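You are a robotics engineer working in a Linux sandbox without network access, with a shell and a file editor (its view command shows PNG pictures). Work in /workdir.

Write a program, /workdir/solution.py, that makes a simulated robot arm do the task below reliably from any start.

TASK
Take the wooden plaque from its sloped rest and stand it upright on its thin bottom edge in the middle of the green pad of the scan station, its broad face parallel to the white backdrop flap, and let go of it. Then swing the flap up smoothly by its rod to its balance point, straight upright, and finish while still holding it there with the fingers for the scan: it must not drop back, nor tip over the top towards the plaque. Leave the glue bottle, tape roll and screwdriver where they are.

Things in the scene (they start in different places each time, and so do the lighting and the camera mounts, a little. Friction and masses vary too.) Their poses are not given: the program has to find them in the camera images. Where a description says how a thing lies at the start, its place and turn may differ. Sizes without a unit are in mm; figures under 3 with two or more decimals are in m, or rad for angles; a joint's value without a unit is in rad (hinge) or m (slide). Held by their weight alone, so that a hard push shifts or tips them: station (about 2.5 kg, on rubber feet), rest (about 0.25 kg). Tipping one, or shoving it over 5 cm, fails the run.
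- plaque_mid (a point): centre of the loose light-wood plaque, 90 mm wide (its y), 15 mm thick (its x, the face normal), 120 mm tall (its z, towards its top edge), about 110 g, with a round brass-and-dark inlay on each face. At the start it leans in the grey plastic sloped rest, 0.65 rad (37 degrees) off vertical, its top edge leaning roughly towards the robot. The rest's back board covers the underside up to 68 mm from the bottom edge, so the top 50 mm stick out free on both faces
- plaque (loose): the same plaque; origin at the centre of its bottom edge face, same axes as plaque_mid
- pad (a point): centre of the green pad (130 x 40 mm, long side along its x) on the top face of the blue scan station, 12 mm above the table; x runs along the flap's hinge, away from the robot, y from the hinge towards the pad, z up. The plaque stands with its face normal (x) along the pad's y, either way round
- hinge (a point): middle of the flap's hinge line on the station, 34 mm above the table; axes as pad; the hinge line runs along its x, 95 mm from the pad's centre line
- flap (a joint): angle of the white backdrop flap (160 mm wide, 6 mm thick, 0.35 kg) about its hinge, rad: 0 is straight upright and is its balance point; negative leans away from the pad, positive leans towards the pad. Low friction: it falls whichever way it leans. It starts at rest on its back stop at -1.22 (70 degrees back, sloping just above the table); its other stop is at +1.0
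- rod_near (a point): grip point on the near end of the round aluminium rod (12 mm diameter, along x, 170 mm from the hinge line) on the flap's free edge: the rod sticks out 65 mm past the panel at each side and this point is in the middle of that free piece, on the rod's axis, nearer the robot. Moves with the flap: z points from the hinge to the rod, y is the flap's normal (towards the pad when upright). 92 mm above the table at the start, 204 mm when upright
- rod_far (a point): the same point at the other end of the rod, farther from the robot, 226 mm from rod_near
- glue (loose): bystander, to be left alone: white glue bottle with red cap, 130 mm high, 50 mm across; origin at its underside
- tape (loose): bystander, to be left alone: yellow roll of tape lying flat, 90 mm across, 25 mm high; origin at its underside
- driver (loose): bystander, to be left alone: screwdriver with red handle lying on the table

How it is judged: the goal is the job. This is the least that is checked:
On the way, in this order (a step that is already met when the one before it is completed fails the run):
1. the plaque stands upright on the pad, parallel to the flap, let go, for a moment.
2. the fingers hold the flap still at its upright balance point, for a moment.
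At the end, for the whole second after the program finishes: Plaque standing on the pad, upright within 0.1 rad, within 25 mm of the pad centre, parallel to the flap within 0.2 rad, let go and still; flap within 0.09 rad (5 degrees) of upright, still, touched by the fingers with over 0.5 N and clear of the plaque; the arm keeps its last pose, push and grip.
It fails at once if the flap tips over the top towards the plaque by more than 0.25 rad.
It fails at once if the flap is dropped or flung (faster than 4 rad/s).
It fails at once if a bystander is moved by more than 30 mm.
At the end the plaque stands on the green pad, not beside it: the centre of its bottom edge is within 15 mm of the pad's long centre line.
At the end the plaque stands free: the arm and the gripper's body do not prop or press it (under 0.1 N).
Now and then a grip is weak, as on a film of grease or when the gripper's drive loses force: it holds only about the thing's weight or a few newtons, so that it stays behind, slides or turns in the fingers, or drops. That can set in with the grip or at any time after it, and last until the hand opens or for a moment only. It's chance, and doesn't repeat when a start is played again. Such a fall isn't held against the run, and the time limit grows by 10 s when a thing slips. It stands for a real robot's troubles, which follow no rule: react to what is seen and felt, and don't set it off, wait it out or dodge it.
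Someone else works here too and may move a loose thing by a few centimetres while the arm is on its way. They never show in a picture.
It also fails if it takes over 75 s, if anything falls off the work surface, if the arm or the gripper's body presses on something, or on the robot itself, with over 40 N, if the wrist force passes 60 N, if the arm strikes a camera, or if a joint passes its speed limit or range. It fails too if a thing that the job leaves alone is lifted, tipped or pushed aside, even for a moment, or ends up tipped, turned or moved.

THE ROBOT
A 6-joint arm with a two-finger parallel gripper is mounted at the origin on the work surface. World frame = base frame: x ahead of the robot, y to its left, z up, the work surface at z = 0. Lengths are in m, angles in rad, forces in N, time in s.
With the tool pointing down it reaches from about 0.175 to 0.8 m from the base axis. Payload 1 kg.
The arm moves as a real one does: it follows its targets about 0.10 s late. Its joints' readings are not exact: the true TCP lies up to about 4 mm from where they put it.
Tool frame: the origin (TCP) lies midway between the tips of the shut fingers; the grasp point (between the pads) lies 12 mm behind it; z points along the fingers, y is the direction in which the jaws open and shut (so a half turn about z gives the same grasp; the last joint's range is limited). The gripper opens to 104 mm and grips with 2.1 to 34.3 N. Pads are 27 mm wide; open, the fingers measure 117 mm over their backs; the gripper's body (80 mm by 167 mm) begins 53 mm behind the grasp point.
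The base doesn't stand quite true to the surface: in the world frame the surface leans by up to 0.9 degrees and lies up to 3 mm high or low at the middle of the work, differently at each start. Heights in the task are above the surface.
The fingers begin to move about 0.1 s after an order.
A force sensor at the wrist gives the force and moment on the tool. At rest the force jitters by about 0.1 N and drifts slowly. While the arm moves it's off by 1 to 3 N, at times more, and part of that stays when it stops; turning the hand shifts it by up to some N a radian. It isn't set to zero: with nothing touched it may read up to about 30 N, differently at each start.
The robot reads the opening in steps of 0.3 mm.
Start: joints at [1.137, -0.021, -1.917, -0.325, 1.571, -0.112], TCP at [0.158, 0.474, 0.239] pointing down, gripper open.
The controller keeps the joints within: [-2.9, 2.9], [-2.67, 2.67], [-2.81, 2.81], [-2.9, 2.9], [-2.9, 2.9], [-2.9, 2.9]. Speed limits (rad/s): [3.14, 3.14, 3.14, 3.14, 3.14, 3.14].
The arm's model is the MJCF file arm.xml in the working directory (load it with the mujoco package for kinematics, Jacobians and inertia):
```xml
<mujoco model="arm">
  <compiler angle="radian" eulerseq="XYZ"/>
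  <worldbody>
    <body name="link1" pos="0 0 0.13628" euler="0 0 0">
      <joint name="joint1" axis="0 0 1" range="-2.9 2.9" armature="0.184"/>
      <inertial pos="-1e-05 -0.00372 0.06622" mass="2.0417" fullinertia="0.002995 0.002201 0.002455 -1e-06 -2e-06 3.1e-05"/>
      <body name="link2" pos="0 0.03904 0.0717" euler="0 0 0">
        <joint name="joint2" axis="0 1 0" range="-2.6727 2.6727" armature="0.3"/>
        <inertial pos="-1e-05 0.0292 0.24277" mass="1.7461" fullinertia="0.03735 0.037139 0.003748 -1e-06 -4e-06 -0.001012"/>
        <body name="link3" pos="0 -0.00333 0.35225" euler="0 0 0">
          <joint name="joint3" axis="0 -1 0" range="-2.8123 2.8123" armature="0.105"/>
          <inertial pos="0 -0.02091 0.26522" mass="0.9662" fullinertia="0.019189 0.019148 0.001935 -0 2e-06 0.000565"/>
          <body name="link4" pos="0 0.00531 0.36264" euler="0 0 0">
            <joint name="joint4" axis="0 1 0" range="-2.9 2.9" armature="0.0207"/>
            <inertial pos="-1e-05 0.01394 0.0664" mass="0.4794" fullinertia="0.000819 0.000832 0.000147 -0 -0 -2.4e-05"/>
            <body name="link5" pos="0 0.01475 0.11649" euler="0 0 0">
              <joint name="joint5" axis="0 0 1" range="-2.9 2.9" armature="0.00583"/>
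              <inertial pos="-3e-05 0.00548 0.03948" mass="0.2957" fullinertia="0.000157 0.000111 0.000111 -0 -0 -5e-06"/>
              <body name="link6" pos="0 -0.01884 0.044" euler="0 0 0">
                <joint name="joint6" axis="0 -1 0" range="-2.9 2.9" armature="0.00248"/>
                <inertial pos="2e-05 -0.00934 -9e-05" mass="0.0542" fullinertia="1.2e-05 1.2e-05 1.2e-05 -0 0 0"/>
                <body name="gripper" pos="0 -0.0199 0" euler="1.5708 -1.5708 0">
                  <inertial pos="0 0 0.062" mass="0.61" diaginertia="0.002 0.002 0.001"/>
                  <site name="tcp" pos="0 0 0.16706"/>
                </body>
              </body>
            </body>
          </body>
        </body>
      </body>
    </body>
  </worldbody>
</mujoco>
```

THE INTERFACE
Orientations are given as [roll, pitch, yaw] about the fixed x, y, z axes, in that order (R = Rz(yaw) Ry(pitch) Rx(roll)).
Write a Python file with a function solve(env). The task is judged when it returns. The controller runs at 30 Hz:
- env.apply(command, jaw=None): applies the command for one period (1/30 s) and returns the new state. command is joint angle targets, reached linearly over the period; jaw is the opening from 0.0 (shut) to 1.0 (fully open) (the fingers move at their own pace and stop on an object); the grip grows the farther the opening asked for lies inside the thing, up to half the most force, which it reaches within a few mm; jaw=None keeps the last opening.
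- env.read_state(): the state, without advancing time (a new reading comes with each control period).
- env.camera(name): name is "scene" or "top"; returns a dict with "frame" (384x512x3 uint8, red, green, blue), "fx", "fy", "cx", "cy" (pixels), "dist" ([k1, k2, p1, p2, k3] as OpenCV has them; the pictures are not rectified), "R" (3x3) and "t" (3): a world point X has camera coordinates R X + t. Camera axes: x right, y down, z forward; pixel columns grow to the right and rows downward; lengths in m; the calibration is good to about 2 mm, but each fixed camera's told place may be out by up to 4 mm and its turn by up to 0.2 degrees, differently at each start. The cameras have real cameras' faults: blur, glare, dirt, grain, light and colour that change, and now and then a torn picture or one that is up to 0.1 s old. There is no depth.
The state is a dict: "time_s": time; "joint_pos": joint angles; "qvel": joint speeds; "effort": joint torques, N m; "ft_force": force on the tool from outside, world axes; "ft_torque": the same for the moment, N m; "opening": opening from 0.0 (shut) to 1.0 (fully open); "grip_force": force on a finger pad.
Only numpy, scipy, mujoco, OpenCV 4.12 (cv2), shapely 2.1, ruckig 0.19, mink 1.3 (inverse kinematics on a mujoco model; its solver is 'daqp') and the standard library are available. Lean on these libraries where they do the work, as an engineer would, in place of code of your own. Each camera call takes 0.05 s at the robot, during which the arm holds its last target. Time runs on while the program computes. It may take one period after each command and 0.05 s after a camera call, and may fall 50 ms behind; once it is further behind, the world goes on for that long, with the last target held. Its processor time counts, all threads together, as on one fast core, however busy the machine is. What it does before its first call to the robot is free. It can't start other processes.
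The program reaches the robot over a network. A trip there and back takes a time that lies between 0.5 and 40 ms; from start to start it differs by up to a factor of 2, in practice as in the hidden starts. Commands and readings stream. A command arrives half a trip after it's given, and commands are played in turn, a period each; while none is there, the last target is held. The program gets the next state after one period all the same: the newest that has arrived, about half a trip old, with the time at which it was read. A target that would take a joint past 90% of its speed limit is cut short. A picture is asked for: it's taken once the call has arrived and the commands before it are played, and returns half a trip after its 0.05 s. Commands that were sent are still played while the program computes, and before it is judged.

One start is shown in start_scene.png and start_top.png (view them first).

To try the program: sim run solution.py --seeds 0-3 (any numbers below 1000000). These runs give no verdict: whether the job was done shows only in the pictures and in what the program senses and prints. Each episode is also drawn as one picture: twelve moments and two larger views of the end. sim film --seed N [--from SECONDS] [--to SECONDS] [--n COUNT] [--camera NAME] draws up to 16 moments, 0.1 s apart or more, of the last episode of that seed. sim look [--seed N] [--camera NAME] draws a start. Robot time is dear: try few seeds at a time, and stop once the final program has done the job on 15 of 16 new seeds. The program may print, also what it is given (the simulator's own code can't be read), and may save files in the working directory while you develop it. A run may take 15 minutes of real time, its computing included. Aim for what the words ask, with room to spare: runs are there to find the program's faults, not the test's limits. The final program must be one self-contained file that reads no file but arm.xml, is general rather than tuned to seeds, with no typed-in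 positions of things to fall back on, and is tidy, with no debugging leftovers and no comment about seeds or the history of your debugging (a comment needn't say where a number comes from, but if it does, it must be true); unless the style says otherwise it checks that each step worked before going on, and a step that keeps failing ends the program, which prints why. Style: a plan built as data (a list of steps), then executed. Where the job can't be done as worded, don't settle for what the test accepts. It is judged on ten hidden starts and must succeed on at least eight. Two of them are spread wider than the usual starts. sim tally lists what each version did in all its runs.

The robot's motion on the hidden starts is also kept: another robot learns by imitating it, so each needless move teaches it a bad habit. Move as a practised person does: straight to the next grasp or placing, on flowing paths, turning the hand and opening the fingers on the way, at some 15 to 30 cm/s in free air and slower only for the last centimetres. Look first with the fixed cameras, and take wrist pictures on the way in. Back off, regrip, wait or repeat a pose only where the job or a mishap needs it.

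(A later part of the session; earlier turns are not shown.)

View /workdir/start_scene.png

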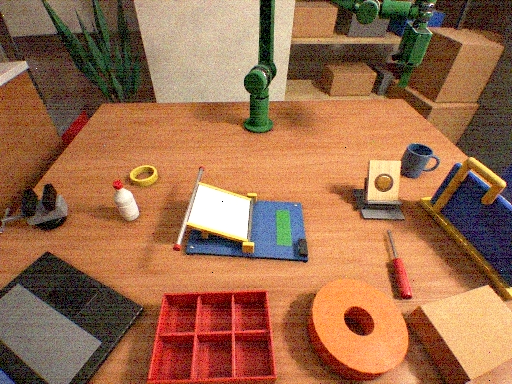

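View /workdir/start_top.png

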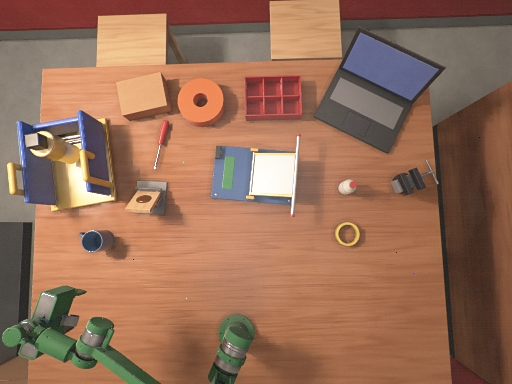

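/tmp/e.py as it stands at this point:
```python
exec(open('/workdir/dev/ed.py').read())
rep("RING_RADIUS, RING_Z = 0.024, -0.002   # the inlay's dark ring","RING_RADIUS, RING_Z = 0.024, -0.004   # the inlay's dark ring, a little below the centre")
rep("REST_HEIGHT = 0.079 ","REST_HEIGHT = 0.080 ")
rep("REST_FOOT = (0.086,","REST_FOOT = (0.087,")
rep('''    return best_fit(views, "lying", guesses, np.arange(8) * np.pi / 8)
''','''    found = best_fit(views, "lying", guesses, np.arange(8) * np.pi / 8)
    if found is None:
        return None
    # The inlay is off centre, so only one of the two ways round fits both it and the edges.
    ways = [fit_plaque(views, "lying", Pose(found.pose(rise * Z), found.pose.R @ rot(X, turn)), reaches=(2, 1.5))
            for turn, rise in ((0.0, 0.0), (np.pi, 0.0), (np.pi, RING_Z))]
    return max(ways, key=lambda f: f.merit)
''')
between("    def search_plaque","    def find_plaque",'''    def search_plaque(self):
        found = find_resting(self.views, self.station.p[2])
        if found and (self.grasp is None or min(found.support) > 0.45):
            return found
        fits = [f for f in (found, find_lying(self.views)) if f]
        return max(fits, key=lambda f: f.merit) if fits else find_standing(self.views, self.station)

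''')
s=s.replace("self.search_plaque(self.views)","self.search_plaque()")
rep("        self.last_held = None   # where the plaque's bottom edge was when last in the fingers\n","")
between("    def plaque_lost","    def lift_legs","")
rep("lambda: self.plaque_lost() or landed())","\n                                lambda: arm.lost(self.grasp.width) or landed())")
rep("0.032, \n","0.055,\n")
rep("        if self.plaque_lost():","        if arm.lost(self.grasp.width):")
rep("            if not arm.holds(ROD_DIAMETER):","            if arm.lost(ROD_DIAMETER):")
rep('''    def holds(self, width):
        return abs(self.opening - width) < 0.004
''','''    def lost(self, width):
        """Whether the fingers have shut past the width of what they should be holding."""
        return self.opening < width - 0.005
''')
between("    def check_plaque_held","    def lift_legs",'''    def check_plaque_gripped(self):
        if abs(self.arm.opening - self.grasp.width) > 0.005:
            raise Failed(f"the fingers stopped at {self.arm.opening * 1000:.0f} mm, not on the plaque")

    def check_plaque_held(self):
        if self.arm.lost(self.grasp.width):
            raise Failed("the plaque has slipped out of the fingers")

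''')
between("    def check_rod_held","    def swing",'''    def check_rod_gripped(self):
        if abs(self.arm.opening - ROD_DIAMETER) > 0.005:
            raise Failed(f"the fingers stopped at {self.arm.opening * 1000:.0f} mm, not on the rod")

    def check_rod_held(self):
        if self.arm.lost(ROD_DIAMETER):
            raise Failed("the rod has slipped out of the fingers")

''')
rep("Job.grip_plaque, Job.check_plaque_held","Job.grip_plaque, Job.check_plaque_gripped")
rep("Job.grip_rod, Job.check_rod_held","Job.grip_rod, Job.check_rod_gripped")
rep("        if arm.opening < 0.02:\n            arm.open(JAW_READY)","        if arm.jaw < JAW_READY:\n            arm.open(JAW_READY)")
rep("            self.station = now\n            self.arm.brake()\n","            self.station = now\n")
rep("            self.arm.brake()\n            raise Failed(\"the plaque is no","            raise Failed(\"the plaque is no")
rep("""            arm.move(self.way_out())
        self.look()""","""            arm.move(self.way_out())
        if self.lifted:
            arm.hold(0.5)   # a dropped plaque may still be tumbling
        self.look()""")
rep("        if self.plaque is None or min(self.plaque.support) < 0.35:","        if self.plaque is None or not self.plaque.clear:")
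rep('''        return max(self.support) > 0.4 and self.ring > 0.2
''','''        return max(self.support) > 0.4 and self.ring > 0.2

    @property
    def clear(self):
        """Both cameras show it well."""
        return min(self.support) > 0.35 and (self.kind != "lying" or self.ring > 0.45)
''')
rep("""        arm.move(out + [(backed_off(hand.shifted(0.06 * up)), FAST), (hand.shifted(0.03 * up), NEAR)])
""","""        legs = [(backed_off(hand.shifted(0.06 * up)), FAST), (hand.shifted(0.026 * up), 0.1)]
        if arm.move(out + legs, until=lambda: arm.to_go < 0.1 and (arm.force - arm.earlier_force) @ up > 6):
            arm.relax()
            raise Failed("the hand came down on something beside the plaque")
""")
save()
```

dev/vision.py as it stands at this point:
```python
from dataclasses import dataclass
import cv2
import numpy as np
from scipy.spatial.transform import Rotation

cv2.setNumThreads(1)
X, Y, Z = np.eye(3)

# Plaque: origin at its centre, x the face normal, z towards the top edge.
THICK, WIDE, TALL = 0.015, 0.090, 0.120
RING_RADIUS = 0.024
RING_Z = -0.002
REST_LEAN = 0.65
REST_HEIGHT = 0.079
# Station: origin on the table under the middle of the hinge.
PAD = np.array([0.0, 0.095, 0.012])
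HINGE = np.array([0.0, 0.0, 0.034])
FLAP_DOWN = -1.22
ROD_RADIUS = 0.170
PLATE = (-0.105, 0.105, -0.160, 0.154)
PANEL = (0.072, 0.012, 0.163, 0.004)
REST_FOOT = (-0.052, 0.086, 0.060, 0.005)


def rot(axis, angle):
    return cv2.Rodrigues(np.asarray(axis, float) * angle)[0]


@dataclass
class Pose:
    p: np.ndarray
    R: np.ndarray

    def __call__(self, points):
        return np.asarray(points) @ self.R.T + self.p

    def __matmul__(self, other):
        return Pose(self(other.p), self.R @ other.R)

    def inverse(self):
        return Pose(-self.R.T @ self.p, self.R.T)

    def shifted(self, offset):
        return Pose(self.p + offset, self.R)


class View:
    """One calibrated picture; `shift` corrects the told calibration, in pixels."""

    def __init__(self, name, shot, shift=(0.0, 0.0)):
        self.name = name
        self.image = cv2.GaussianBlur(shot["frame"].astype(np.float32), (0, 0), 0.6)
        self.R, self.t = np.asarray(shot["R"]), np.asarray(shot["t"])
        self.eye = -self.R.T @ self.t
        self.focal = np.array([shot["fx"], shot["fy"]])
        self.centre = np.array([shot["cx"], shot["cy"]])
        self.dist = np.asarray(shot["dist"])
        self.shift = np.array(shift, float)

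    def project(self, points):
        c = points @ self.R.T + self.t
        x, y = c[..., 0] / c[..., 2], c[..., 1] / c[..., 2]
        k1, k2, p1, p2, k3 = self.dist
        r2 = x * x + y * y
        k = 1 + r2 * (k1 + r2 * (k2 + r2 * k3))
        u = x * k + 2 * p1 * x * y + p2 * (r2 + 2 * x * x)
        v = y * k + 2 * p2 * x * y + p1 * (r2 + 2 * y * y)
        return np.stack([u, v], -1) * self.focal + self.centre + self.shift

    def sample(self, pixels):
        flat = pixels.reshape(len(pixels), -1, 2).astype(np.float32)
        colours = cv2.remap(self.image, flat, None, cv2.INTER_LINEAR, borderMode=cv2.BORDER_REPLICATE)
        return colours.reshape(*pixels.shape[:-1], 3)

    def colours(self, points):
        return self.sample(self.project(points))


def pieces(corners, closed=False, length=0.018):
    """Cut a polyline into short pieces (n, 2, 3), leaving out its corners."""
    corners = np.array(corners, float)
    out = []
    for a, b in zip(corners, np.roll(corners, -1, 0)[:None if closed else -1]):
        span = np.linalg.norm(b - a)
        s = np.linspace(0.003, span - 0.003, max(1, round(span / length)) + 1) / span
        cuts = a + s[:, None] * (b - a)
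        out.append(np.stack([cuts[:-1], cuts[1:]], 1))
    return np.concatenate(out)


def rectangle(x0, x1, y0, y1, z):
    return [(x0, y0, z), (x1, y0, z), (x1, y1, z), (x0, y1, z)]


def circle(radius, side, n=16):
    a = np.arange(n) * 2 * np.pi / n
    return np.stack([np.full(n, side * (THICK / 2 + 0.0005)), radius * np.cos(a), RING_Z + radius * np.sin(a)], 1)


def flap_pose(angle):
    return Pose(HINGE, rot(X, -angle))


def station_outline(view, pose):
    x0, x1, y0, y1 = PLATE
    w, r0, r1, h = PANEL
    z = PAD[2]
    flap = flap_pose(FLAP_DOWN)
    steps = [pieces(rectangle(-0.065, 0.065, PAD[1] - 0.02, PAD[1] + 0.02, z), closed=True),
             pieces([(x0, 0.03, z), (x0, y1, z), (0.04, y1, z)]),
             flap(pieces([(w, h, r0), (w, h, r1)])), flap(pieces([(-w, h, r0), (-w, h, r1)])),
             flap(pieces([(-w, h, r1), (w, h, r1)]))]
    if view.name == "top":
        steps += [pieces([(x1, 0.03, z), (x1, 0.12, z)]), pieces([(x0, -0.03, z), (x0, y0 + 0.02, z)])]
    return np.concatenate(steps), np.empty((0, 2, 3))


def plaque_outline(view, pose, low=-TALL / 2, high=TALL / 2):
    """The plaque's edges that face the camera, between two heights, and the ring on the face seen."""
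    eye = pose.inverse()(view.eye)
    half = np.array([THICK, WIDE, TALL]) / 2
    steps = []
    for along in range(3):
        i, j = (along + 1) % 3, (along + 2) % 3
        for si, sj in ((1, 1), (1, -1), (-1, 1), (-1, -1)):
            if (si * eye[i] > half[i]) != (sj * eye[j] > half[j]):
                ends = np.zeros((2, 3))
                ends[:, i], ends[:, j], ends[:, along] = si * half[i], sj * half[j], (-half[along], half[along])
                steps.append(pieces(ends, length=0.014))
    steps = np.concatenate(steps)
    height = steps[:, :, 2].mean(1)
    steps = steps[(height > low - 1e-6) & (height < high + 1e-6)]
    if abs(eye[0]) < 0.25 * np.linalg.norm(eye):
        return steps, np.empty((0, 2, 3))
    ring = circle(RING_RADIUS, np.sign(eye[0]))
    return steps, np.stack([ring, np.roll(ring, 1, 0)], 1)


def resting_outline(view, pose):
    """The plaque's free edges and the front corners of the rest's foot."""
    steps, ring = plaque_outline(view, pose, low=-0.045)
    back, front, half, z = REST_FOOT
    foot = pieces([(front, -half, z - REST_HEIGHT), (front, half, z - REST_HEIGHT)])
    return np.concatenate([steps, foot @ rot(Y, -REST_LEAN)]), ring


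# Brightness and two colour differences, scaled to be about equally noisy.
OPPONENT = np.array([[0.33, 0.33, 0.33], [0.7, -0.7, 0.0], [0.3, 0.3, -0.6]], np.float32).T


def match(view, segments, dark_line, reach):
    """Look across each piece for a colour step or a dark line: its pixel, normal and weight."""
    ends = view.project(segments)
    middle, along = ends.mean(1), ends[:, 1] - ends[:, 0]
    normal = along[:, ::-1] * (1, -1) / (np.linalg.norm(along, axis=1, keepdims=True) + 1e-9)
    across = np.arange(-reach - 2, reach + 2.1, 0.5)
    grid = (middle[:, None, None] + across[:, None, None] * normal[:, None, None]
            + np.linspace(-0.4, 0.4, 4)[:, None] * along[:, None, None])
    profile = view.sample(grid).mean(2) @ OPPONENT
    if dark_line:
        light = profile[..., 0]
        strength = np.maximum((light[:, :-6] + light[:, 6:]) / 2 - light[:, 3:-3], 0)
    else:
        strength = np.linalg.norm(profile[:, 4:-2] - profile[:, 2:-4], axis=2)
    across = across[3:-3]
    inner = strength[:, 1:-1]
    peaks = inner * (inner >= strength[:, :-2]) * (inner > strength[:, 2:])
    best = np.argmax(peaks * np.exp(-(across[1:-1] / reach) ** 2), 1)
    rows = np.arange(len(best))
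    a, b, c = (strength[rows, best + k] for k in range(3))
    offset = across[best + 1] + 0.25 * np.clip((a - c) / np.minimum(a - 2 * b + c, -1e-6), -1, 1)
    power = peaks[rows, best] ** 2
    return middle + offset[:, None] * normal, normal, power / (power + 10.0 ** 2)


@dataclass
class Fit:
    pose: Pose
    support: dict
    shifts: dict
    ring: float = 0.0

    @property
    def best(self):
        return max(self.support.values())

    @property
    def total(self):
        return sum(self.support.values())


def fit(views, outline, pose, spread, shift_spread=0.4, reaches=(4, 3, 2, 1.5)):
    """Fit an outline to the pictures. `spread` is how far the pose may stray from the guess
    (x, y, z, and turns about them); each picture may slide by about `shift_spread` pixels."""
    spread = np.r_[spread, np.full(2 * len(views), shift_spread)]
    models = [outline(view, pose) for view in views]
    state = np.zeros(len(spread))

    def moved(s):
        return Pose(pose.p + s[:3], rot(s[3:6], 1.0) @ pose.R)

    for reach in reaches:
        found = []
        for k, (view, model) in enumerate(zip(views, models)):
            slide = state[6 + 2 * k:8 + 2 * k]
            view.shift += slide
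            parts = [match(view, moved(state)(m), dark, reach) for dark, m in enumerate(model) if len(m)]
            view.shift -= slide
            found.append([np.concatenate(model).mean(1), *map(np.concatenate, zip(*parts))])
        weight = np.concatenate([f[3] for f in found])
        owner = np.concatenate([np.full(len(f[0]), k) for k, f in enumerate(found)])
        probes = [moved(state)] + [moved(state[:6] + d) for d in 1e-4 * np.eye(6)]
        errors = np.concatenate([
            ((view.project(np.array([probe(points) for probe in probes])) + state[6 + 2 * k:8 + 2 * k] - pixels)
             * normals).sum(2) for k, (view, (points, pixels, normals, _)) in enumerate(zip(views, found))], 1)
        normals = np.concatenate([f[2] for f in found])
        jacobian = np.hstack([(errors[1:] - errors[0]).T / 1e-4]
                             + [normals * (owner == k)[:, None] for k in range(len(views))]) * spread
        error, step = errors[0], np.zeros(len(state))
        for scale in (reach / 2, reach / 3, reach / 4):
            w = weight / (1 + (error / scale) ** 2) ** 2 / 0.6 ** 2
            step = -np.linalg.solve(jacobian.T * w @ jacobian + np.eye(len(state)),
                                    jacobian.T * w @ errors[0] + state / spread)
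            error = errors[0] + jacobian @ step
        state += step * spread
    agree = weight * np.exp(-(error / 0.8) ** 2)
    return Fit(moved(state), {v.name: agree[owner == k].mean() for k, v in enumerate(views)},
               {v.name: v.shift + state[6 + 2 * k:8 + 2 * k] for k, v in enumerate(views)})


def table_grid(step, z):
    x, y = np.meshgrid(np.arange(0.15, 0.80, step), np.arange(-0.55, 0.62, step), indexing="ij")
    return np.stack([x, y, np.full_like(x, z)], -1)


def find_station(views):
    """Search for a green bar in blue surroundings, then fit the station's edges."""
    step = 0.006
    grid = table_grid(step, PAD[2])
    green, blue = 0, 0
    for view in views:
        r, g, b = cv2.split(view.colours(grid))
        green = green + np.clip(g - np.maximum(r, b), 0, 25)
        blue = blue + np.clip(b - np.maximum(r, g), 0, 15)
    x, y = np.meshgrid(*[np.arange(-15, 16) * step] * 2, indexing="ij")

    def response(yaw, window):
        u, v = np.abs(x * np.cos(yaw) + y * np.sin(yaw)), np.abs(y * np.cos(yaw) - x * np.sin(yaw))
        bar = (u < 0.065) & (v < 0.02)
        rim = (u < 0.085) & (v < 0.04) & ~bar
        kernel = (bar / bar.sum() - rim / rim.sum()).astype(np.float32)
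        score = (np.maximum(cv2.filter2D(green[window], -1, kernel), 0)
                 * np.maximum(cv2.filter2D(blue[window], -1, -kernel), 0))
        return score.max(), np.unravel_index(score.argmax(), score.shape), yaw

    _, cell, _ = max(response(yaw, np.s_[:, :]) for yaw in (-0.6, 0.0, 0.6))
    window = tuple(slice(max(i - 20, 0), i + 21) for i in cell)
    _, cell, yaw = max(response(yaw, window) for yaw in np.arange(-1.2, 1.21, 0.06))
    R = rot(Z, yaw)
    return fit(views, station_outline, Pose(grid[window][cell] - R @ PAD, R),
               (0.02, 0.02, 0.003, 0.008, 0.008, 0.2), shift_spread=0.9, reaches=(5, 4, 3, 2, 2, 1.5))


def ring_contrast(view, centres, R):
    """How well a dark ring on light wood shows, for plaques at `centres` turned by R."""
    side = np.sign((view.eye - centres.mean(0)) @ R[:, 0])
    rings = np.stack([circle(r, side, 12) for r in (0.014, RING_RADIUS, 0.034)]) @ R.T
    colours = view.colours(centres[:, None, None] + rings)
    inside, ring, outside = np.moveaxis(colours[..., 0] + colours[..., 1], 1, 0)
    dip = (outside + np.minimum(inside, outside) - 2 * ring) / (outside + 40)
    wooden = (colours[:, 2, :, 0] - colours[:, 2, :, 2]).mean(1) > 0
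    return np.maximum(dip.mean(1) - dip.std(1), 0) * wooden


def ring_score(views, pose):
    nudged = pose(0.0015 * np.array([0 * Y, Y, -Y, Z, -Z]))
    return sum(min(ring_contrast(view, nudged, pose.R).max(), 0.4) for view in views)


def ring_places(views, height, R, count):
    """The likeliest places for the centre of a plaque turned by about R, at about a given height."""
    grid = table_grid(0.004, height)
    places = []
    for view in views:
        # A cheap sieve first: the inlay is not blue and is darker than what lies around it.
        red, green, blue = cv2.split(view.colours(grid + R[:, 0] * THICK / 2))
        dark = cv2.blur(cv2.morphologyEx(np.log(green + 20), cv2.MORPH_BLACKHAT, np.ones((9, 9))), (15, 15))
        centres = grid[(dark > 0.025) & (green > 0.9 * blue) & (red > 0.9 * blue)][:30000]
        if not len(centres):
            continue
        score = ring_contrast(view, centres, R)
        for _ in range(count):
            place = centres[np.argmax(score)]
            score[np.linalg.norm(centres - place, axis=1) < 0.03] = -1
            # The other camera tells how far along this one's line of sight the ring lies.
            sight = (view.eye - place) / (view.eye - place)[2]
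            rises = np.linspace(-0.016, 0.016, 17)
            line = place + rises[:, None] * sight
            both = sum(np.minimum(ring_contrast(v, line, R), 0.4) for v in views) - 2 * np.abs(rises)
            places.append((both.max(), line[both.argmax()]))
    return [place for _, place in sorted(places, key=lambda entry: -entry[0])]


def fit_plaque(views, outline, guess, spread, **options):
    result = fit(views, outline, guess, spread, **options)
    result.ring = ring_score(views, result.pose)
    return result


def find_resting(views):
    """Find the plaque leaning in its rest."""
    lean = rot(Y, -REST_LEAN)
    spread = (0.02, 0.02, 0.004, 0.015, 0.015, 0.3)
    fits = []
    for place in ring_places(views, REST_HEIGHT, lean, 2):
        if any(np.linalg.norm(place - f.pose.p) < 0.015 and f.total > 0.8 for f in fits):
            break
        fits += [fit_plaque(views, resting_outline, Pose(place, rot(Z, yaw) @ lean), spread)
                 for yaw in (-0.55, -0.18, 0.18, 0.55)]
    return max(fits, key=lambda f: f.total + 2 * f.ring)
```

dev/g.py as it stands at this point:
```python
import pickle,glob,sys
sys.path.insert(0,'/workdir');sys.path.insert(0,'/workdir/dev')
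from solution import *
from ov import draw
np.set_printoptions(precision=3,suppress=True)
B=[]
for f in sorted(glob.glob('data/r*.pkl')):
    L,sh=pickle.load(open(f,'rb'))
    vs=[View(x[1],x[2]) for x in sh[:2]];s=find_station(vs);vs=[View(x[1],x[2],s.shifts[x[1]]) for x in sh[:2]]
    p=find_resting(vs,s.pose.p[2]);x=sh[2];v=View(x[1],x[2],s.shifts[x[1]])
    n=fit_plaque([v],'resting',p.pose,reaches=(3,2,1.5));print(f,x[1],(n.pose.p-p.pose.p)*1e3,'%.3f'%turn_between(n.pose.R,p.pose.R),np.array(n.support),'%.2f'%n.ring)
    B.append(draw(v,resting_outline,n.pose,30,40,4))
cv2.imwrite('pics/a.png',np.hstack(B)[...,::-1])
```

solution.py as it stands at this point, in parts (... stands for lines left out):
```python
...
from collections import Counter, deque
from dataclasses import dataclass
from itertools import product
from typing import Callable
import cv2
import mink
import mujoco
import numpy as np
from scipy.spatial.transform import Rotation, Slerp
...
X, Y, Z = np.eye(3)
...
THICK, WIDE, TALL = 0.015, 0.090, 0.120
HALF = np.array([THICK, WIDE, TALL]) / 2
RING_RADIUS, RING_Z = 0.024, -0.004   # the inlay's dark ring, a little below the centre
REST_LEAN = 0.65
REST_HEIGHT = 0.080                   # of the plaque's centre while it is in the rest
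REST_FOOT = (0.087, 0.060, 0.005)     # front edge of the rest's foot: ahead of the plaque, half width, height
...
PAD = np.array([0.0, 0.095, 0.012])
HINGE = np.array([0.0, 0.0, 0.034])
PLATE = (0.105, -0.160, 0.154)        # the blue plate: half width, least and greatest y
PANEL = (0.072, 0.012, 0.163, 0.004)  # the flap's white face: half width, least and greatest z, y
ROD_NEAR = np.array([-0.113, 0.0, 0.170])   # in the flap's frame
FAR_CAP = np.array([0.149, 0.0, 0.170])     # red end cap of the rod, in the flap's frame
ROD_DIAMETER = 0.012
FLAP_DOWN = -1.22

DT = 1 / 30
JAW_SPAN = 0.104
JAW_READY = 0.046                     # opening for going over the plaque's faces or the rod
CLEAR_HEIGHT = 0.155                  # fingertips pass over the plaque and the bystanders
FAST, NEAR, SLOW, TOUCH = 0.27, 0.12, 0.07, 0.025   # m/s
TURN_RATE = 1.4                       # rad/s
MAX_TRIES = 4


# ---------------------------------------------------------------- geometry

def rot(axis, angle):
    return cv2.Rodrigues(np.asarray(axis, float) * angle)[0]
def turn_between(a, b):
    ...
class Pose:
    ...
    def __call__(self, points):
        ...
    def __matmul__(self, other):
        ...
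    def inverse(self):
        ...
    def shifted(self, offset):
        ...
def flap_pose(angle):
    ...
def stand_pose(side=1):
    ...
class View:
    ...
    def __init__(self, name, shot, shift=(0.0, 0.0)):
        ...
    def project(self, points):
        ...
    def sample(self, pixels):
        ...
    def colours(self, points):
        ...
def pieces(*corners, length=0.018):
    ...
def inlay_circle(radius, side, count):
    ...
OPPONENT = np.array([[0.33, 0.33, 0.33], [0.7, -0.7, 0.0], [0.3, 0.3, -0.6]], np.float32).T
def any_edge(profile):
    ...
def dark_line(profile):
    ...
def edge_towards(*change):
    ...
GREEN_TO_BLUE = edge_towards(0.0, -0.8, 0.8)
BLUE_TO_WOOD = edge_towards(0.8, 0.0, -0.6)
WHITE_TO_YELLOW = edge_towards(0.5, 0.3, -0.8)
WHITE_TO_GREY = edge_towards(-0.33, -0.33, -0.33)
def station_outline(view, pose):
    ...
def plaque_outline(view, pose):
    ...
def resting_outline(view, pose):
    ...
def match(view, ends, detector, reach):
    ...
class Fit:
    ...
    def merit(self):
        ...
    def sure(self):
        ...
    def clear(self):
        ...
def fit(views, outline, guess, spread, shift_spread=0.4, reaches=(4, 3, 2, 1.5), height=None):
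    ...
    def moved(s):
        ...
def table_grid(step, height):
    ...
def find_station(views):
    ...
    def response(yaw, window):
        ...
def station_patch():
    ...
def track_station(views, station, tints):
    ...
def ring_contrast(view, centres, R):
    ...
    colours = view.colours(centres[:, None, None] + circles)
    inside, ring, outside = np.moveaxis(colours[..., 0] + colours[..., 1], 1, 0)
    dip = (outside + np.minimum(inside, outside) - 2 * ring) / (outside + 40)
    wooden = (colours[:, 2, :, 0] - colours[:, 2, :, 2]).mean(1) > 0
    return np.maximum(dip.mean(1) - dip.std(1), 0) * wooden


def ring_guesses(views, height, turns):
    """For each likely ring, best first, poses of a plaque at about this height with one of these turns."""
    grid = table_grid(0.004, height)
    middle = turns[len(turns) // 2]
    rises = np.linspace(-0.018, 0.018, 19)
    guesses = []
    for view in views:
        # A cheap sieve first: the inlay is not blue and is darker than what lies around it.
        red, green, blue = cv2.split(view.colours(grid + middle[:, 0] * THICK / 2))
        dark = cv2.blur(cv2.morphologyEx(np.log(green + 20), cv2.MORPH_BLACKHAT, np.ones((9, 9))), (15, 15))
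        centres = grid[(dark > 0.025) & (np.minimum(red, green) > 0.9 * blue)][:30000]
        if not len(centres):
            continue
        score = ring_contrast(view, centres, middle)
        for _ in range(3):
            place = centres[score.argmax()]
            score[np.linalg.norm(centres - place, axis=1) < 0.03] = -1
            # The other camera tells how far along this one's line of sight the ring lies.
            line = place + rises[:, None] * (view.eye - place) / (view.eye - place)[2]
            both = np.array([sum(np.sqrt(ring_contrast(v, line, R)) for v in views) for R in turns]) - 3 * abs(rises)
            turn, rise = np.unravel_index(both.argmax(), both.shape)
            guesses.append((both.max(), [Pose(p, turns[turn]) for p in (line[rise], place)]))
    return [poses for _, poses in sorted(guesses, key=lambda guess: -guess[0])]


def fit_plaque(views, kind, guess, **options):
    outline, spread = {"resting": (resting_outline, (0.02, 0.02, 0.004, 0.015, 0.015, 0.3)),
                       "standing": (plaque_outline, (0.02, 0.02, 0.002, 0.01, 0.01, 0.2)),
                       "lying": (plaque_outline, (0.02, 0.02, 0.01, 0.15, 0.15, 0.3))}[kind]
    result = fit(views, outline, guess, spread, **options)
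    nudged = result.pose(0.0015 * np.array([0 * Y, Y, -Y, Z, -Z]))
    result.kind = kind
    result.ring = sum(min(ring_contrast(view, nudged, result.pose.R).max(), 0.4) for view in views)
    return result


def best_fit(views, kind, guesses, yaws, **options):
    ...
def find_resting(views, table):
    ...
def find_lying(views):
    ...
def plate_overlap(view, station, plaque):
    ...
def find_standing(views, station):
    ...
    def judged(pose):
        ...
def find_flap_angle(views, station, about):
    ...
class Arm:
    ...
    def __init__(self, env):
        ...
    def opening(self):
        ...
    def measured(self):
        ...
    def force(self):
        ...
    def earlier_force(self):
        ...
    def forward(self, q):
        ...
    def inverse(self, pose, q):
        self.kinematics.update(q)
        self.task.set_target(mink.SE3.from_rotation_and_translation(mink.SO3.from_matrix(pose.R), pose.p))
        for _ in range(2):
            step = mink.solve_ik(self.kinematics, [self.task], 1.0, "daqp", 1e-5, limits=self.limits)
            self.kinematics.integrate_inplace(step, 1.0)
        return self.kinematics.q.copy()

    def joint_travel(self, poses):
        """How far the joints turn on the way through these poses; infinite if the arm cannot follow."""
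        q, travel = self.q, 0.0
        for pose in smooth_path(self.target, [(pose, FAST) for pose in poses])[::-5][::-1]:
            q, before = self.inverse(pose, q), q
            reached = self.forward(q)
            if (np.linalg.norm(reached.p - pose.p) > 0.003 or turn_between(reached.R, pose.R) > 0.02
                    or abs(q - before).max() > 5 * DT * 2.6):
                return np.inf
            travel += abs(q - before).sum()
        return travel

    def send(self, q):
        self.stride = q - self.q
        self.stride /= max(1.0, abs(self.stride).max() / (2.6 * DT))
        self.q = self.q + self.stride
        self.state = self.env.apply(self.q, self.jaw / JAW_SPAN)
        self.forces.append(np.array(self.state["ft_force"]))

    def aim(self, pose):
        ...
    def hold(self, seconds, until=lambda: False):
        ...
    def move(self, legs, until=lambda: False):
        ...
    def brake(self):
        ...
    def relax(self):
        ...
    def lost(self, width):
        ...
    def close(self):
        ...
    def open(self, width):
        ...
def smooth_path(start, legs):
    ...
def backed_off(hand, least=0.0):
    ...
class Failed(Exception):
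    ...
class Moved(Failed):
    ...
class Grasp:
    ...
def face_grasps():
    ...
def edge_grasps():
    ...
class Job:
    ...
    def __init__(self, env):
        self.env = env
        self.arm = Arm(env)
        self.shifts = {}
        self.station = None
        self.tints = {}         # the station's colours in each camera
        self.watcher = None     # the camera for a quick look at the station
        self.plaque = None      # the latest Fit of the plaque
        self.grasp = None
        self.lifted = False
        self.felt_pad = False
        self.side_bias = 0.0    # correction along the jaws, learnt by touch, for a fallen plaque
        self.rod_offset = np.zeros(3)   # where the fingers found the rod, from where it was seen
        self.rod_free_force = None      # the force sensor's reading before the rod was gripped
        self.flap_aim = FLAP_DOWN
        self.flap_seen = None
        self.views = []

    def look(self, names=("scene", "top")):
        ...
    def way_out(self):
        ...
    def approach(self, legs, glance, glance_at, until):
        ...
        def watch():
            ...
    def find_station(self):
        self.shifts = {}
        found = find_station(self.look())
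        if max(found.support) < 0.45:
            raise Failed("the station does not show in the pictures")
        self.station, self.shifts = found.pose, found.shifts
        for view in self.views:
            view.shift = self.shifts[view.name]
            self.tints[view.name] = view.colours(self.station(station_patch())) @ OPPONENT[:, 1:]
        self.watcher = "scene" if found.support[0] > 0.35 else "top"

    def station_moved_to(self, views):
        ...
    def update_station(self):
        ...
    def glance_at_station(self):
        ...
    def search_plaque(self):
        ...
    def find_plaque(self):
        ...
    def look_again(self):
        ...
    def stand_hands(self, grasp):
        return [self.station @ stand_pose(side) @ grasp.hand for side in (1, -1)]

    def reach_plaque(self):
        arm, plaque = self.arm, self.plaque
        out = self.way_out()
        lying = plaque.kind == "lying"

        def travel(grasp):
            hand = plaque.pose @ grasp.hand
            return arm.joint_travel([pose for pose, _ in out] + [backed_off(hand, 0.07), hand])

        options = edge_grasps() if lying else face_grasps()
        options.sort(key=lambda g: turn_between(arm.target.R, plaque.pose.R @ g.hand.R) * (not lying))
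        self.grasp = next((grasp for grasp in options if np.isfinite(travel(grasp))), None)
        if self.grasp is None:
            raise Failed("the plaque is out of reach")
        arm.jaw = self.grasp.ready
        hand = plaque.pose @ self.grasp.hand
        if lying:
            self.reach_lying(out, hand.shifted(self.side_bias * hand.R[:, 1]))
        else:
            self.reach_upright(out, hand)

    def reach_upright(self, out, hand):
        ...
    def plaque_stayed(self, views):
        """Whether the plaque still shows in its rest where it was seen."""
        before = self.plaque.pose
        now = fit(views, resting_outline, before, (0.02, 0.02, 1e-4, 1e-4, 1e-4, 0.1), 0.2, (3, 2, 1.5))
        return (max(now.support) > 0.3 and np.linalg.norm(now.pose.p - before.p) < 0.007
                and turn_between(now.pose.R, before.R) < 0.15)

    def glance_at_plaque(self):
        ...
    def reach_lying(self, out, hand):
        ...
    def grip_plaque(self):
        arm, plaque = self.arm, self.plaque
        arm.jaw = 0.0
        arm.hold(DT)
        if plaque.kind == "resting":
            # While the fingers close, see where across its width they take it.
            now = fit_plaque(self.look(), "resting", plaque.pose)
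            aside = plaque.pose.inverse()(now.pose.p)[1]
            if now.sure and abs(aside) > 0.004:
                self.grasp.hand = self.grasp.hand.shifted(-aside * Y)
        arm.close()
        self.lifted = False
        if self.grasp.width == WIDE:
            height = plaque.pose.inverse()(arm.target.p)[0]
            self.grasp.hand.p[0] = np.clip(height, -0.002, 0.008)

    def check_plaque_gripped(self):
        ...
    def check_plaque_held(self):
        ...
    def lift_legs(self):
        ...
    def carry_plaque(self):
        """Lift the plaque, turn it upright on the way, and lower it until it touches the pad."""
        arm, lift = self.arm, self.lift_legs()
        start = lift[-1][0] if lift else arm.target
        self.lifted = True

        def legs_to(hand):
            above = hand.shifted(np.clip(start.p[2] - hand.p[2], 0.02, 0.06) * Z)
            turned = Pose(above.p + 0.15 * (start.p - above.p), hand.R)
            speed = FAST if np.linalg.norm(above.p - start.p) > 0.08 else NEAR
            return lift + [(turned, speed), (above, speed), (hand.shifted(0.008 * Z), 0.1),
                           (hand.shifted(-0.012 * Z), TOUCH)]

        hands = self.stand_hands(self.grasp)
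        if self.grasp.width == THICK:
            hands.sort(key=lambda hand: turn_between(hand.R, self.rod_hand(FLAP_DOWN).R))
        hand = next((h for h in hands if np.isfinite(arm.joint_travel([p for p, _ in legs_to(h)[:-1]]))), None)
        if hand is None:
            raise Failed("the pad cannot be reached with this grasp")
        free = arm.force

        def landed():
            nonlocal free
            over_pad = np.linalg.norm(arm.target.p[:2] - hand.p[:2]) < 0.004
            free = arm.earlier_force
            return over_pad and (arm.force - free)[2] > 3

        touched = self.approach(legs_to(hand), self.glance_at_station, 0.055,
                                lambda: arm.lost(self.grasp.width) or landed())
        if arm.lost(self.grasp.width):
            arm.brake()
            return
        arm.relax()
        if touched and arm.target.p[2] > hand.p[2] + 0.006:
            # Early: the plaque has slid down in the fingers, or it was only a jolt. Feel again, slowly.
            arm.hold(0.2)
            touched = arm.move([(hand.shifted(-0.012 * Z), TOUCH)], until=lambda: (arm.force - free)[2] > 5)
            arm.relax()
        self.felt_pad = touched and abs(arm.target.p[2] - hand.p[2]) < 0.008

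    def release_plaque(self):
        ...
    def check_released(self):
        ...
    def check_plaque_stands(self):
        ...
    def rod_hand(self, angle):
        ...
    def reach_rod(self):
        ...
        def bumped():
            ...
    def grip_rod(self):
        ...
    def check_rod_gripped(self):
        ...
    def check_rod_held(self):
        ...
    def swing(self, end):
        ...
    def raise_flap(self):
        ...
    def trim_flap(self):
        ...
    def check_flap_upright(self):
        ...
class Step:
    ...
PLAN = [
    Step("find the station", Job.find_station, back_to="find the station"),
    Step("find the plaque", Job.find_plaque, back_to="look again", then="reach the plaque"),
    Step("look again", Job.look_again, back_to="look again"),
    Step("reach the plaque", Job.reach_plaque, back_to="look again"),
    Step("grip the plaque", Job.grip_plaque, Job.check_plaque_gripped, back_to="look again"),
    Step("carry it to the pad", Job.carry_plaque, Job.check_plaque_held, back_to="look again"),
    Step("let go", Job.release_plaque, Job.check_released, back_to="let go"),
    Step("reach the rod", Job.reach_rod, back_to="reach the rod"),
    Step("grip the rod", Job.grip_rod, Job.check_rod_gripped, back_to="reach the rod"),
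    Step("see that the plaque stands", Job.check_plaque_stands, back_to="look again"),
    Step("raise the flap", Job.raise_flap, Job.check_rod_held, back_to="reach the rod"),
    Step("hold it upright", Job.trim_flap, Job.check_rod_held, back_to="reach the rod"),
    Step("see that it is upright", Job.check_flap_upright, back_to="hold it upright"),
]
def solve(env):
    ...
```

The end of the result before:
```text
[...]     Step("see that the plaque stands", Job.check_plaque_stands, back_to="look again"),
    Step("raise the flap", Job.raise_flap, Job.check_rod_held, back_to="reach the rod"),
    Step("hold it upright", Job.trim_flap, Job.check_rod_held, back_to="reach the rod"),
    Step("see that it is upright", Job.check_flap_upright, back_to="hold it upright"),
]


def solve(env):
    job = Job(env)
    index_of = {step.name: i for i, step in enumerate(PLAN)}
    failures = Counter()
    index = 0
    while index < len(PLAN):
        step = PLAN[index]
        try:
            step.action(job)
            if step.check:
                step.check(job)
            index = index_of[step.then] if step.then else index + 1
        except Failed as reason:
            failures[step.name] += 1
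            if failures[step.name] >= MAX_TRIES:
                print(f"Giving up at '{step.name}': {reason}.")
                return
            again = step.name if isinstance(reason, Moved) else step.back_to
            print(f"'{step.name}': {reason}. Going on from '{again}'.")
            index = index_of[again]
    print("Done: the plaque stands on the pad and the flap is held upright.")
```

```bash
cd /workdir; export OMP_NUM_THREADS=1 OPENBLAS_NUM_THREADS=1; cat > /tmp/e.py <<'E'
exec(open('/workdir/dev/ed.py').read())
rep('''        options = edge_grasps() if lying else face_grasps()
        options.sort(key=lambda g: turn_between(arm.target.R, plaque.pose.R @ g.hand.R) * (not lying))
''','''        def wrist_turn(grasp):
            return turn_between(arm.target.R, plaque.pose.R @ grasp.hand.R)

        options = edge_grasps() if lying else sorted(face_grasps(), key=wrist_turn)
''')
rep('''    nudged = result.pose(0.0015 * np.array([0 * Y, Y, -Y, Z, -Z]))
    result.kind = kind
    result.ring = sum(min(ring_contrast(view, nudged, result.pose.R).max(), 0.4) for view in views)
''','''    result.kind, result.ring = kind, ring_score(views, result.pose)
''')
rep("def ring_guesses(",'''def ring_score(views, pose):
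    """How well the ring shows where this pose puts it: up to 0.4 for each view."""
    nudged = pose(0.0015 * np.array([0 * Y, Y, -Y, Z, -Z]))
    return sum(min(ring_contrast(view, nudged, pose.R).max(), 0.4) for view in views)


def ring_guesses(''')
rep('''        return (max(now.support) > 0.3 and np.linalg.norm(now.pose.p - before.p) < 0.007
                and turn_between(now.pose.R, before.R) < 0.15)''','''        return (max(now.support) > 0.25 and ring_score(views, now.pose) > 0.12
                and np.linalg.norm(now.pose.p - before.p) < 0.007 and turn_between(now.pose.R, before.R) < 0.15)''')
between("    def joint_travel","    def send",'''    def can_follow(self, poses):
        """Whether the arm can pass through these poses within its joints' ranges and speeds."""
        q = self.q
        for pose in smooth_path(self.target, [(pose, FAST) for pose in poses])[::-5][::-1]:
            q, before = self.inverse(pose, q), q
            reached = self.forward(q)
            if (np.linalg.norm(reached.p - pose.p) > 0.003 or turn_between(reached.R, pose.R) > 0.02
                    or abs(q - before).max() > 5 * DT * JOINT_RATE):
                return False
        return True

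''')
rep("(2.6 * DT)","(JOINT_RATE * DT)")
rep("MAX_TRIES = 4","JOINT_RATE = 2.6                      # rad/s\nMAX_TRIES = 4")
rep("def travel(grasp):","def reachable(grasp):");rep("return arm.joint_travel([pose for","return arm.can_follow([pose for")
rep("next((grasp for grasp in options if np.isfinite(travel(grasp))), None)","next(filter(reachable, options), None)")
rep("np.isfinite(arm.joint_travel([p for p, _ in legs_to(h)[:-1]]))","arm.can_follow([pose for pose, _ in legs_to(h)[:-1]])")
rep("        self.shifts = {}\n        self.station = None","        self.shifts = {}        # each camera's picture shift, from the fit of the station\n        self.station = None")
rep("        self.lifted = False\n        self.felt_pad = False","        self.lifted = False     # the plaque has been lifted since it was last gripped\n        self.felt_pad = False   # it touched down at the pad's height")
save()
E
python /tmp/e.py; cat > dev/g.py <<'E'
import pickle,glob,sys,types
sys.path.insert(0,'/workdir')
from solution import *
for f in sorted(glob.glob('data/r*.pkl')):
    L,sh=pickle.load(open(f,'rb'))
    vs=[View(x[1],x[2]) for x in sh[:2]];s=find_station(vs);vs=[View(x[1],x[2],s.shifts[x[1]]) for x in sh[:2]]
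    p=find_resting(vs,s.pose.p[2]);x=sh[2];v=View(x[1],x[2],s.shifts[x[1]])
    T=lambda o:Job.plaque_stayed(types.SimpleNamespace(plaque=types.SimpleNamespace(pose=p.pose.shifted(o))),[v])
    print(f,T(0*X),sum(T(r*np.array([np.cos(a),np.sin(a),0])) for r in (.012,.02,.03,.04) for a in np.arange(12)*np.pi/6),'of 48 missed')
E
python dev/g.py; awk 'length>120' solution.py; md5sum solution.py; sim run solution.py --seeds 100-107 | grep -v drawn
```

```text
data/r11990.pkl True 0 of 48 missed
data/r14086.pkl True 0 of 48 missed
data/r2070.pkl True 2 of 48 missed
data/r3294.pkl True 1 of 48 missed
data/r4830.pkl True 0 of 48 missed
data/r692.pkl True 1 of 48 missed
data/r7727.pkl True 1 of 48 missed
data/r9047.pkl True 0 of 48 missed
data/r9048.pkl True 3 of 48 missed
1870911a9fc9dd61e3d0b45abd8f6c59  solution.py
seed 100: ran (14.0 s, 0.24 s of it while the program computed)
  peaks (forces smoothed over 0.04 s; joint_speed as a share of its limit): {'wrist_N': 7.01, 'joint_speed': 0.42}
  printed:
    Done: the plaque stands on the pad and the flap is held upright.
seed 101: ran (13.71 s, 0.21 s of it while the program computed)
  peaks (forces smoothed over 0.04 s; joint_speed as a share of its limit): {'wrist_N': 6.72, 'joint_speed': 0.46}
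  printed:
    Done: the plaque stands on the pad and the flap is held upright.
seed 102: ran (14.42 s, 0.23 s of it while the program computed)
  peaks (forces smoothed over 0.04 s; joint_speed as a share of its limit): {'wrist_N': 7.78, 'joint_speed': 0.54}; upsets: ['station was moved 26 mm at 5.2 s']
  printed:
    'carry it to the pad': the station has been moved. Going on from 'carry it to the pad'.
    Done: the plaque stands on the pad and the flap is held upright.
seed 103: ran (14.4 s, 0.32 s of it while the program computed)
  peaks (forces smoothed over 0.04 s; joint_speed as a share of its limit): {'wrist_N': 7.58, 'joint_speed': 0.37}; upsets: ['station was moved 18 mm at 5.1 s']
  printed:
    'carry it to the pad': the station has been moved. Going on from 'carry it to the pad'.
    Done: the plaque stands on the pad and the flap is held upright.
seed 104: ran (13.54 s, 0.14 s of it while the program computed)
  peaks (forces smoothed over 0.04 s; joint_speed as a share of its limit): {'wrist_N': 9.5, 'joint_speed': 0.56}
  printed:
    Done: the plaque stands on the pad and the flap is held upright.
seed 105: ran (14.27 s, 0.12 s of it while the program computed)
  peaks (forces smoothed over 0.04 s; joint_speed as a share of its limit): {'wrist_N': 7.55, 'joint_speed': 0.54}; upsets: ['station was moved 29 mm at 5.2 s']
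  printed:
    'carry it to the pad': the station has been moved. Going on from 'carry it to the pad'.
    Done: the plaque stands on the pad and the flap is held upright.
seed 106: ran (13.67 s, 0.23 s of it while the program computed)
  peaks (forces smoothed over 0.04 s; joint_speed as a share of its limit): {'wrist_N': 9.98, 'joint_speed': 0.36}
  printed:
    Done: the plaque stands on the pad and the flap is held upright.
seed 107: ran (13.82 s, 0.23 s of it while the program computed)
  peaks (forces smoothed over 0.04 s; joint_speed as a share of its limit): {'wrist_N': 7.58, 'joint_speed': 0.56}
  printed:
    Done: the plaque stands on the pad and the flap is held upright.
8 run
```

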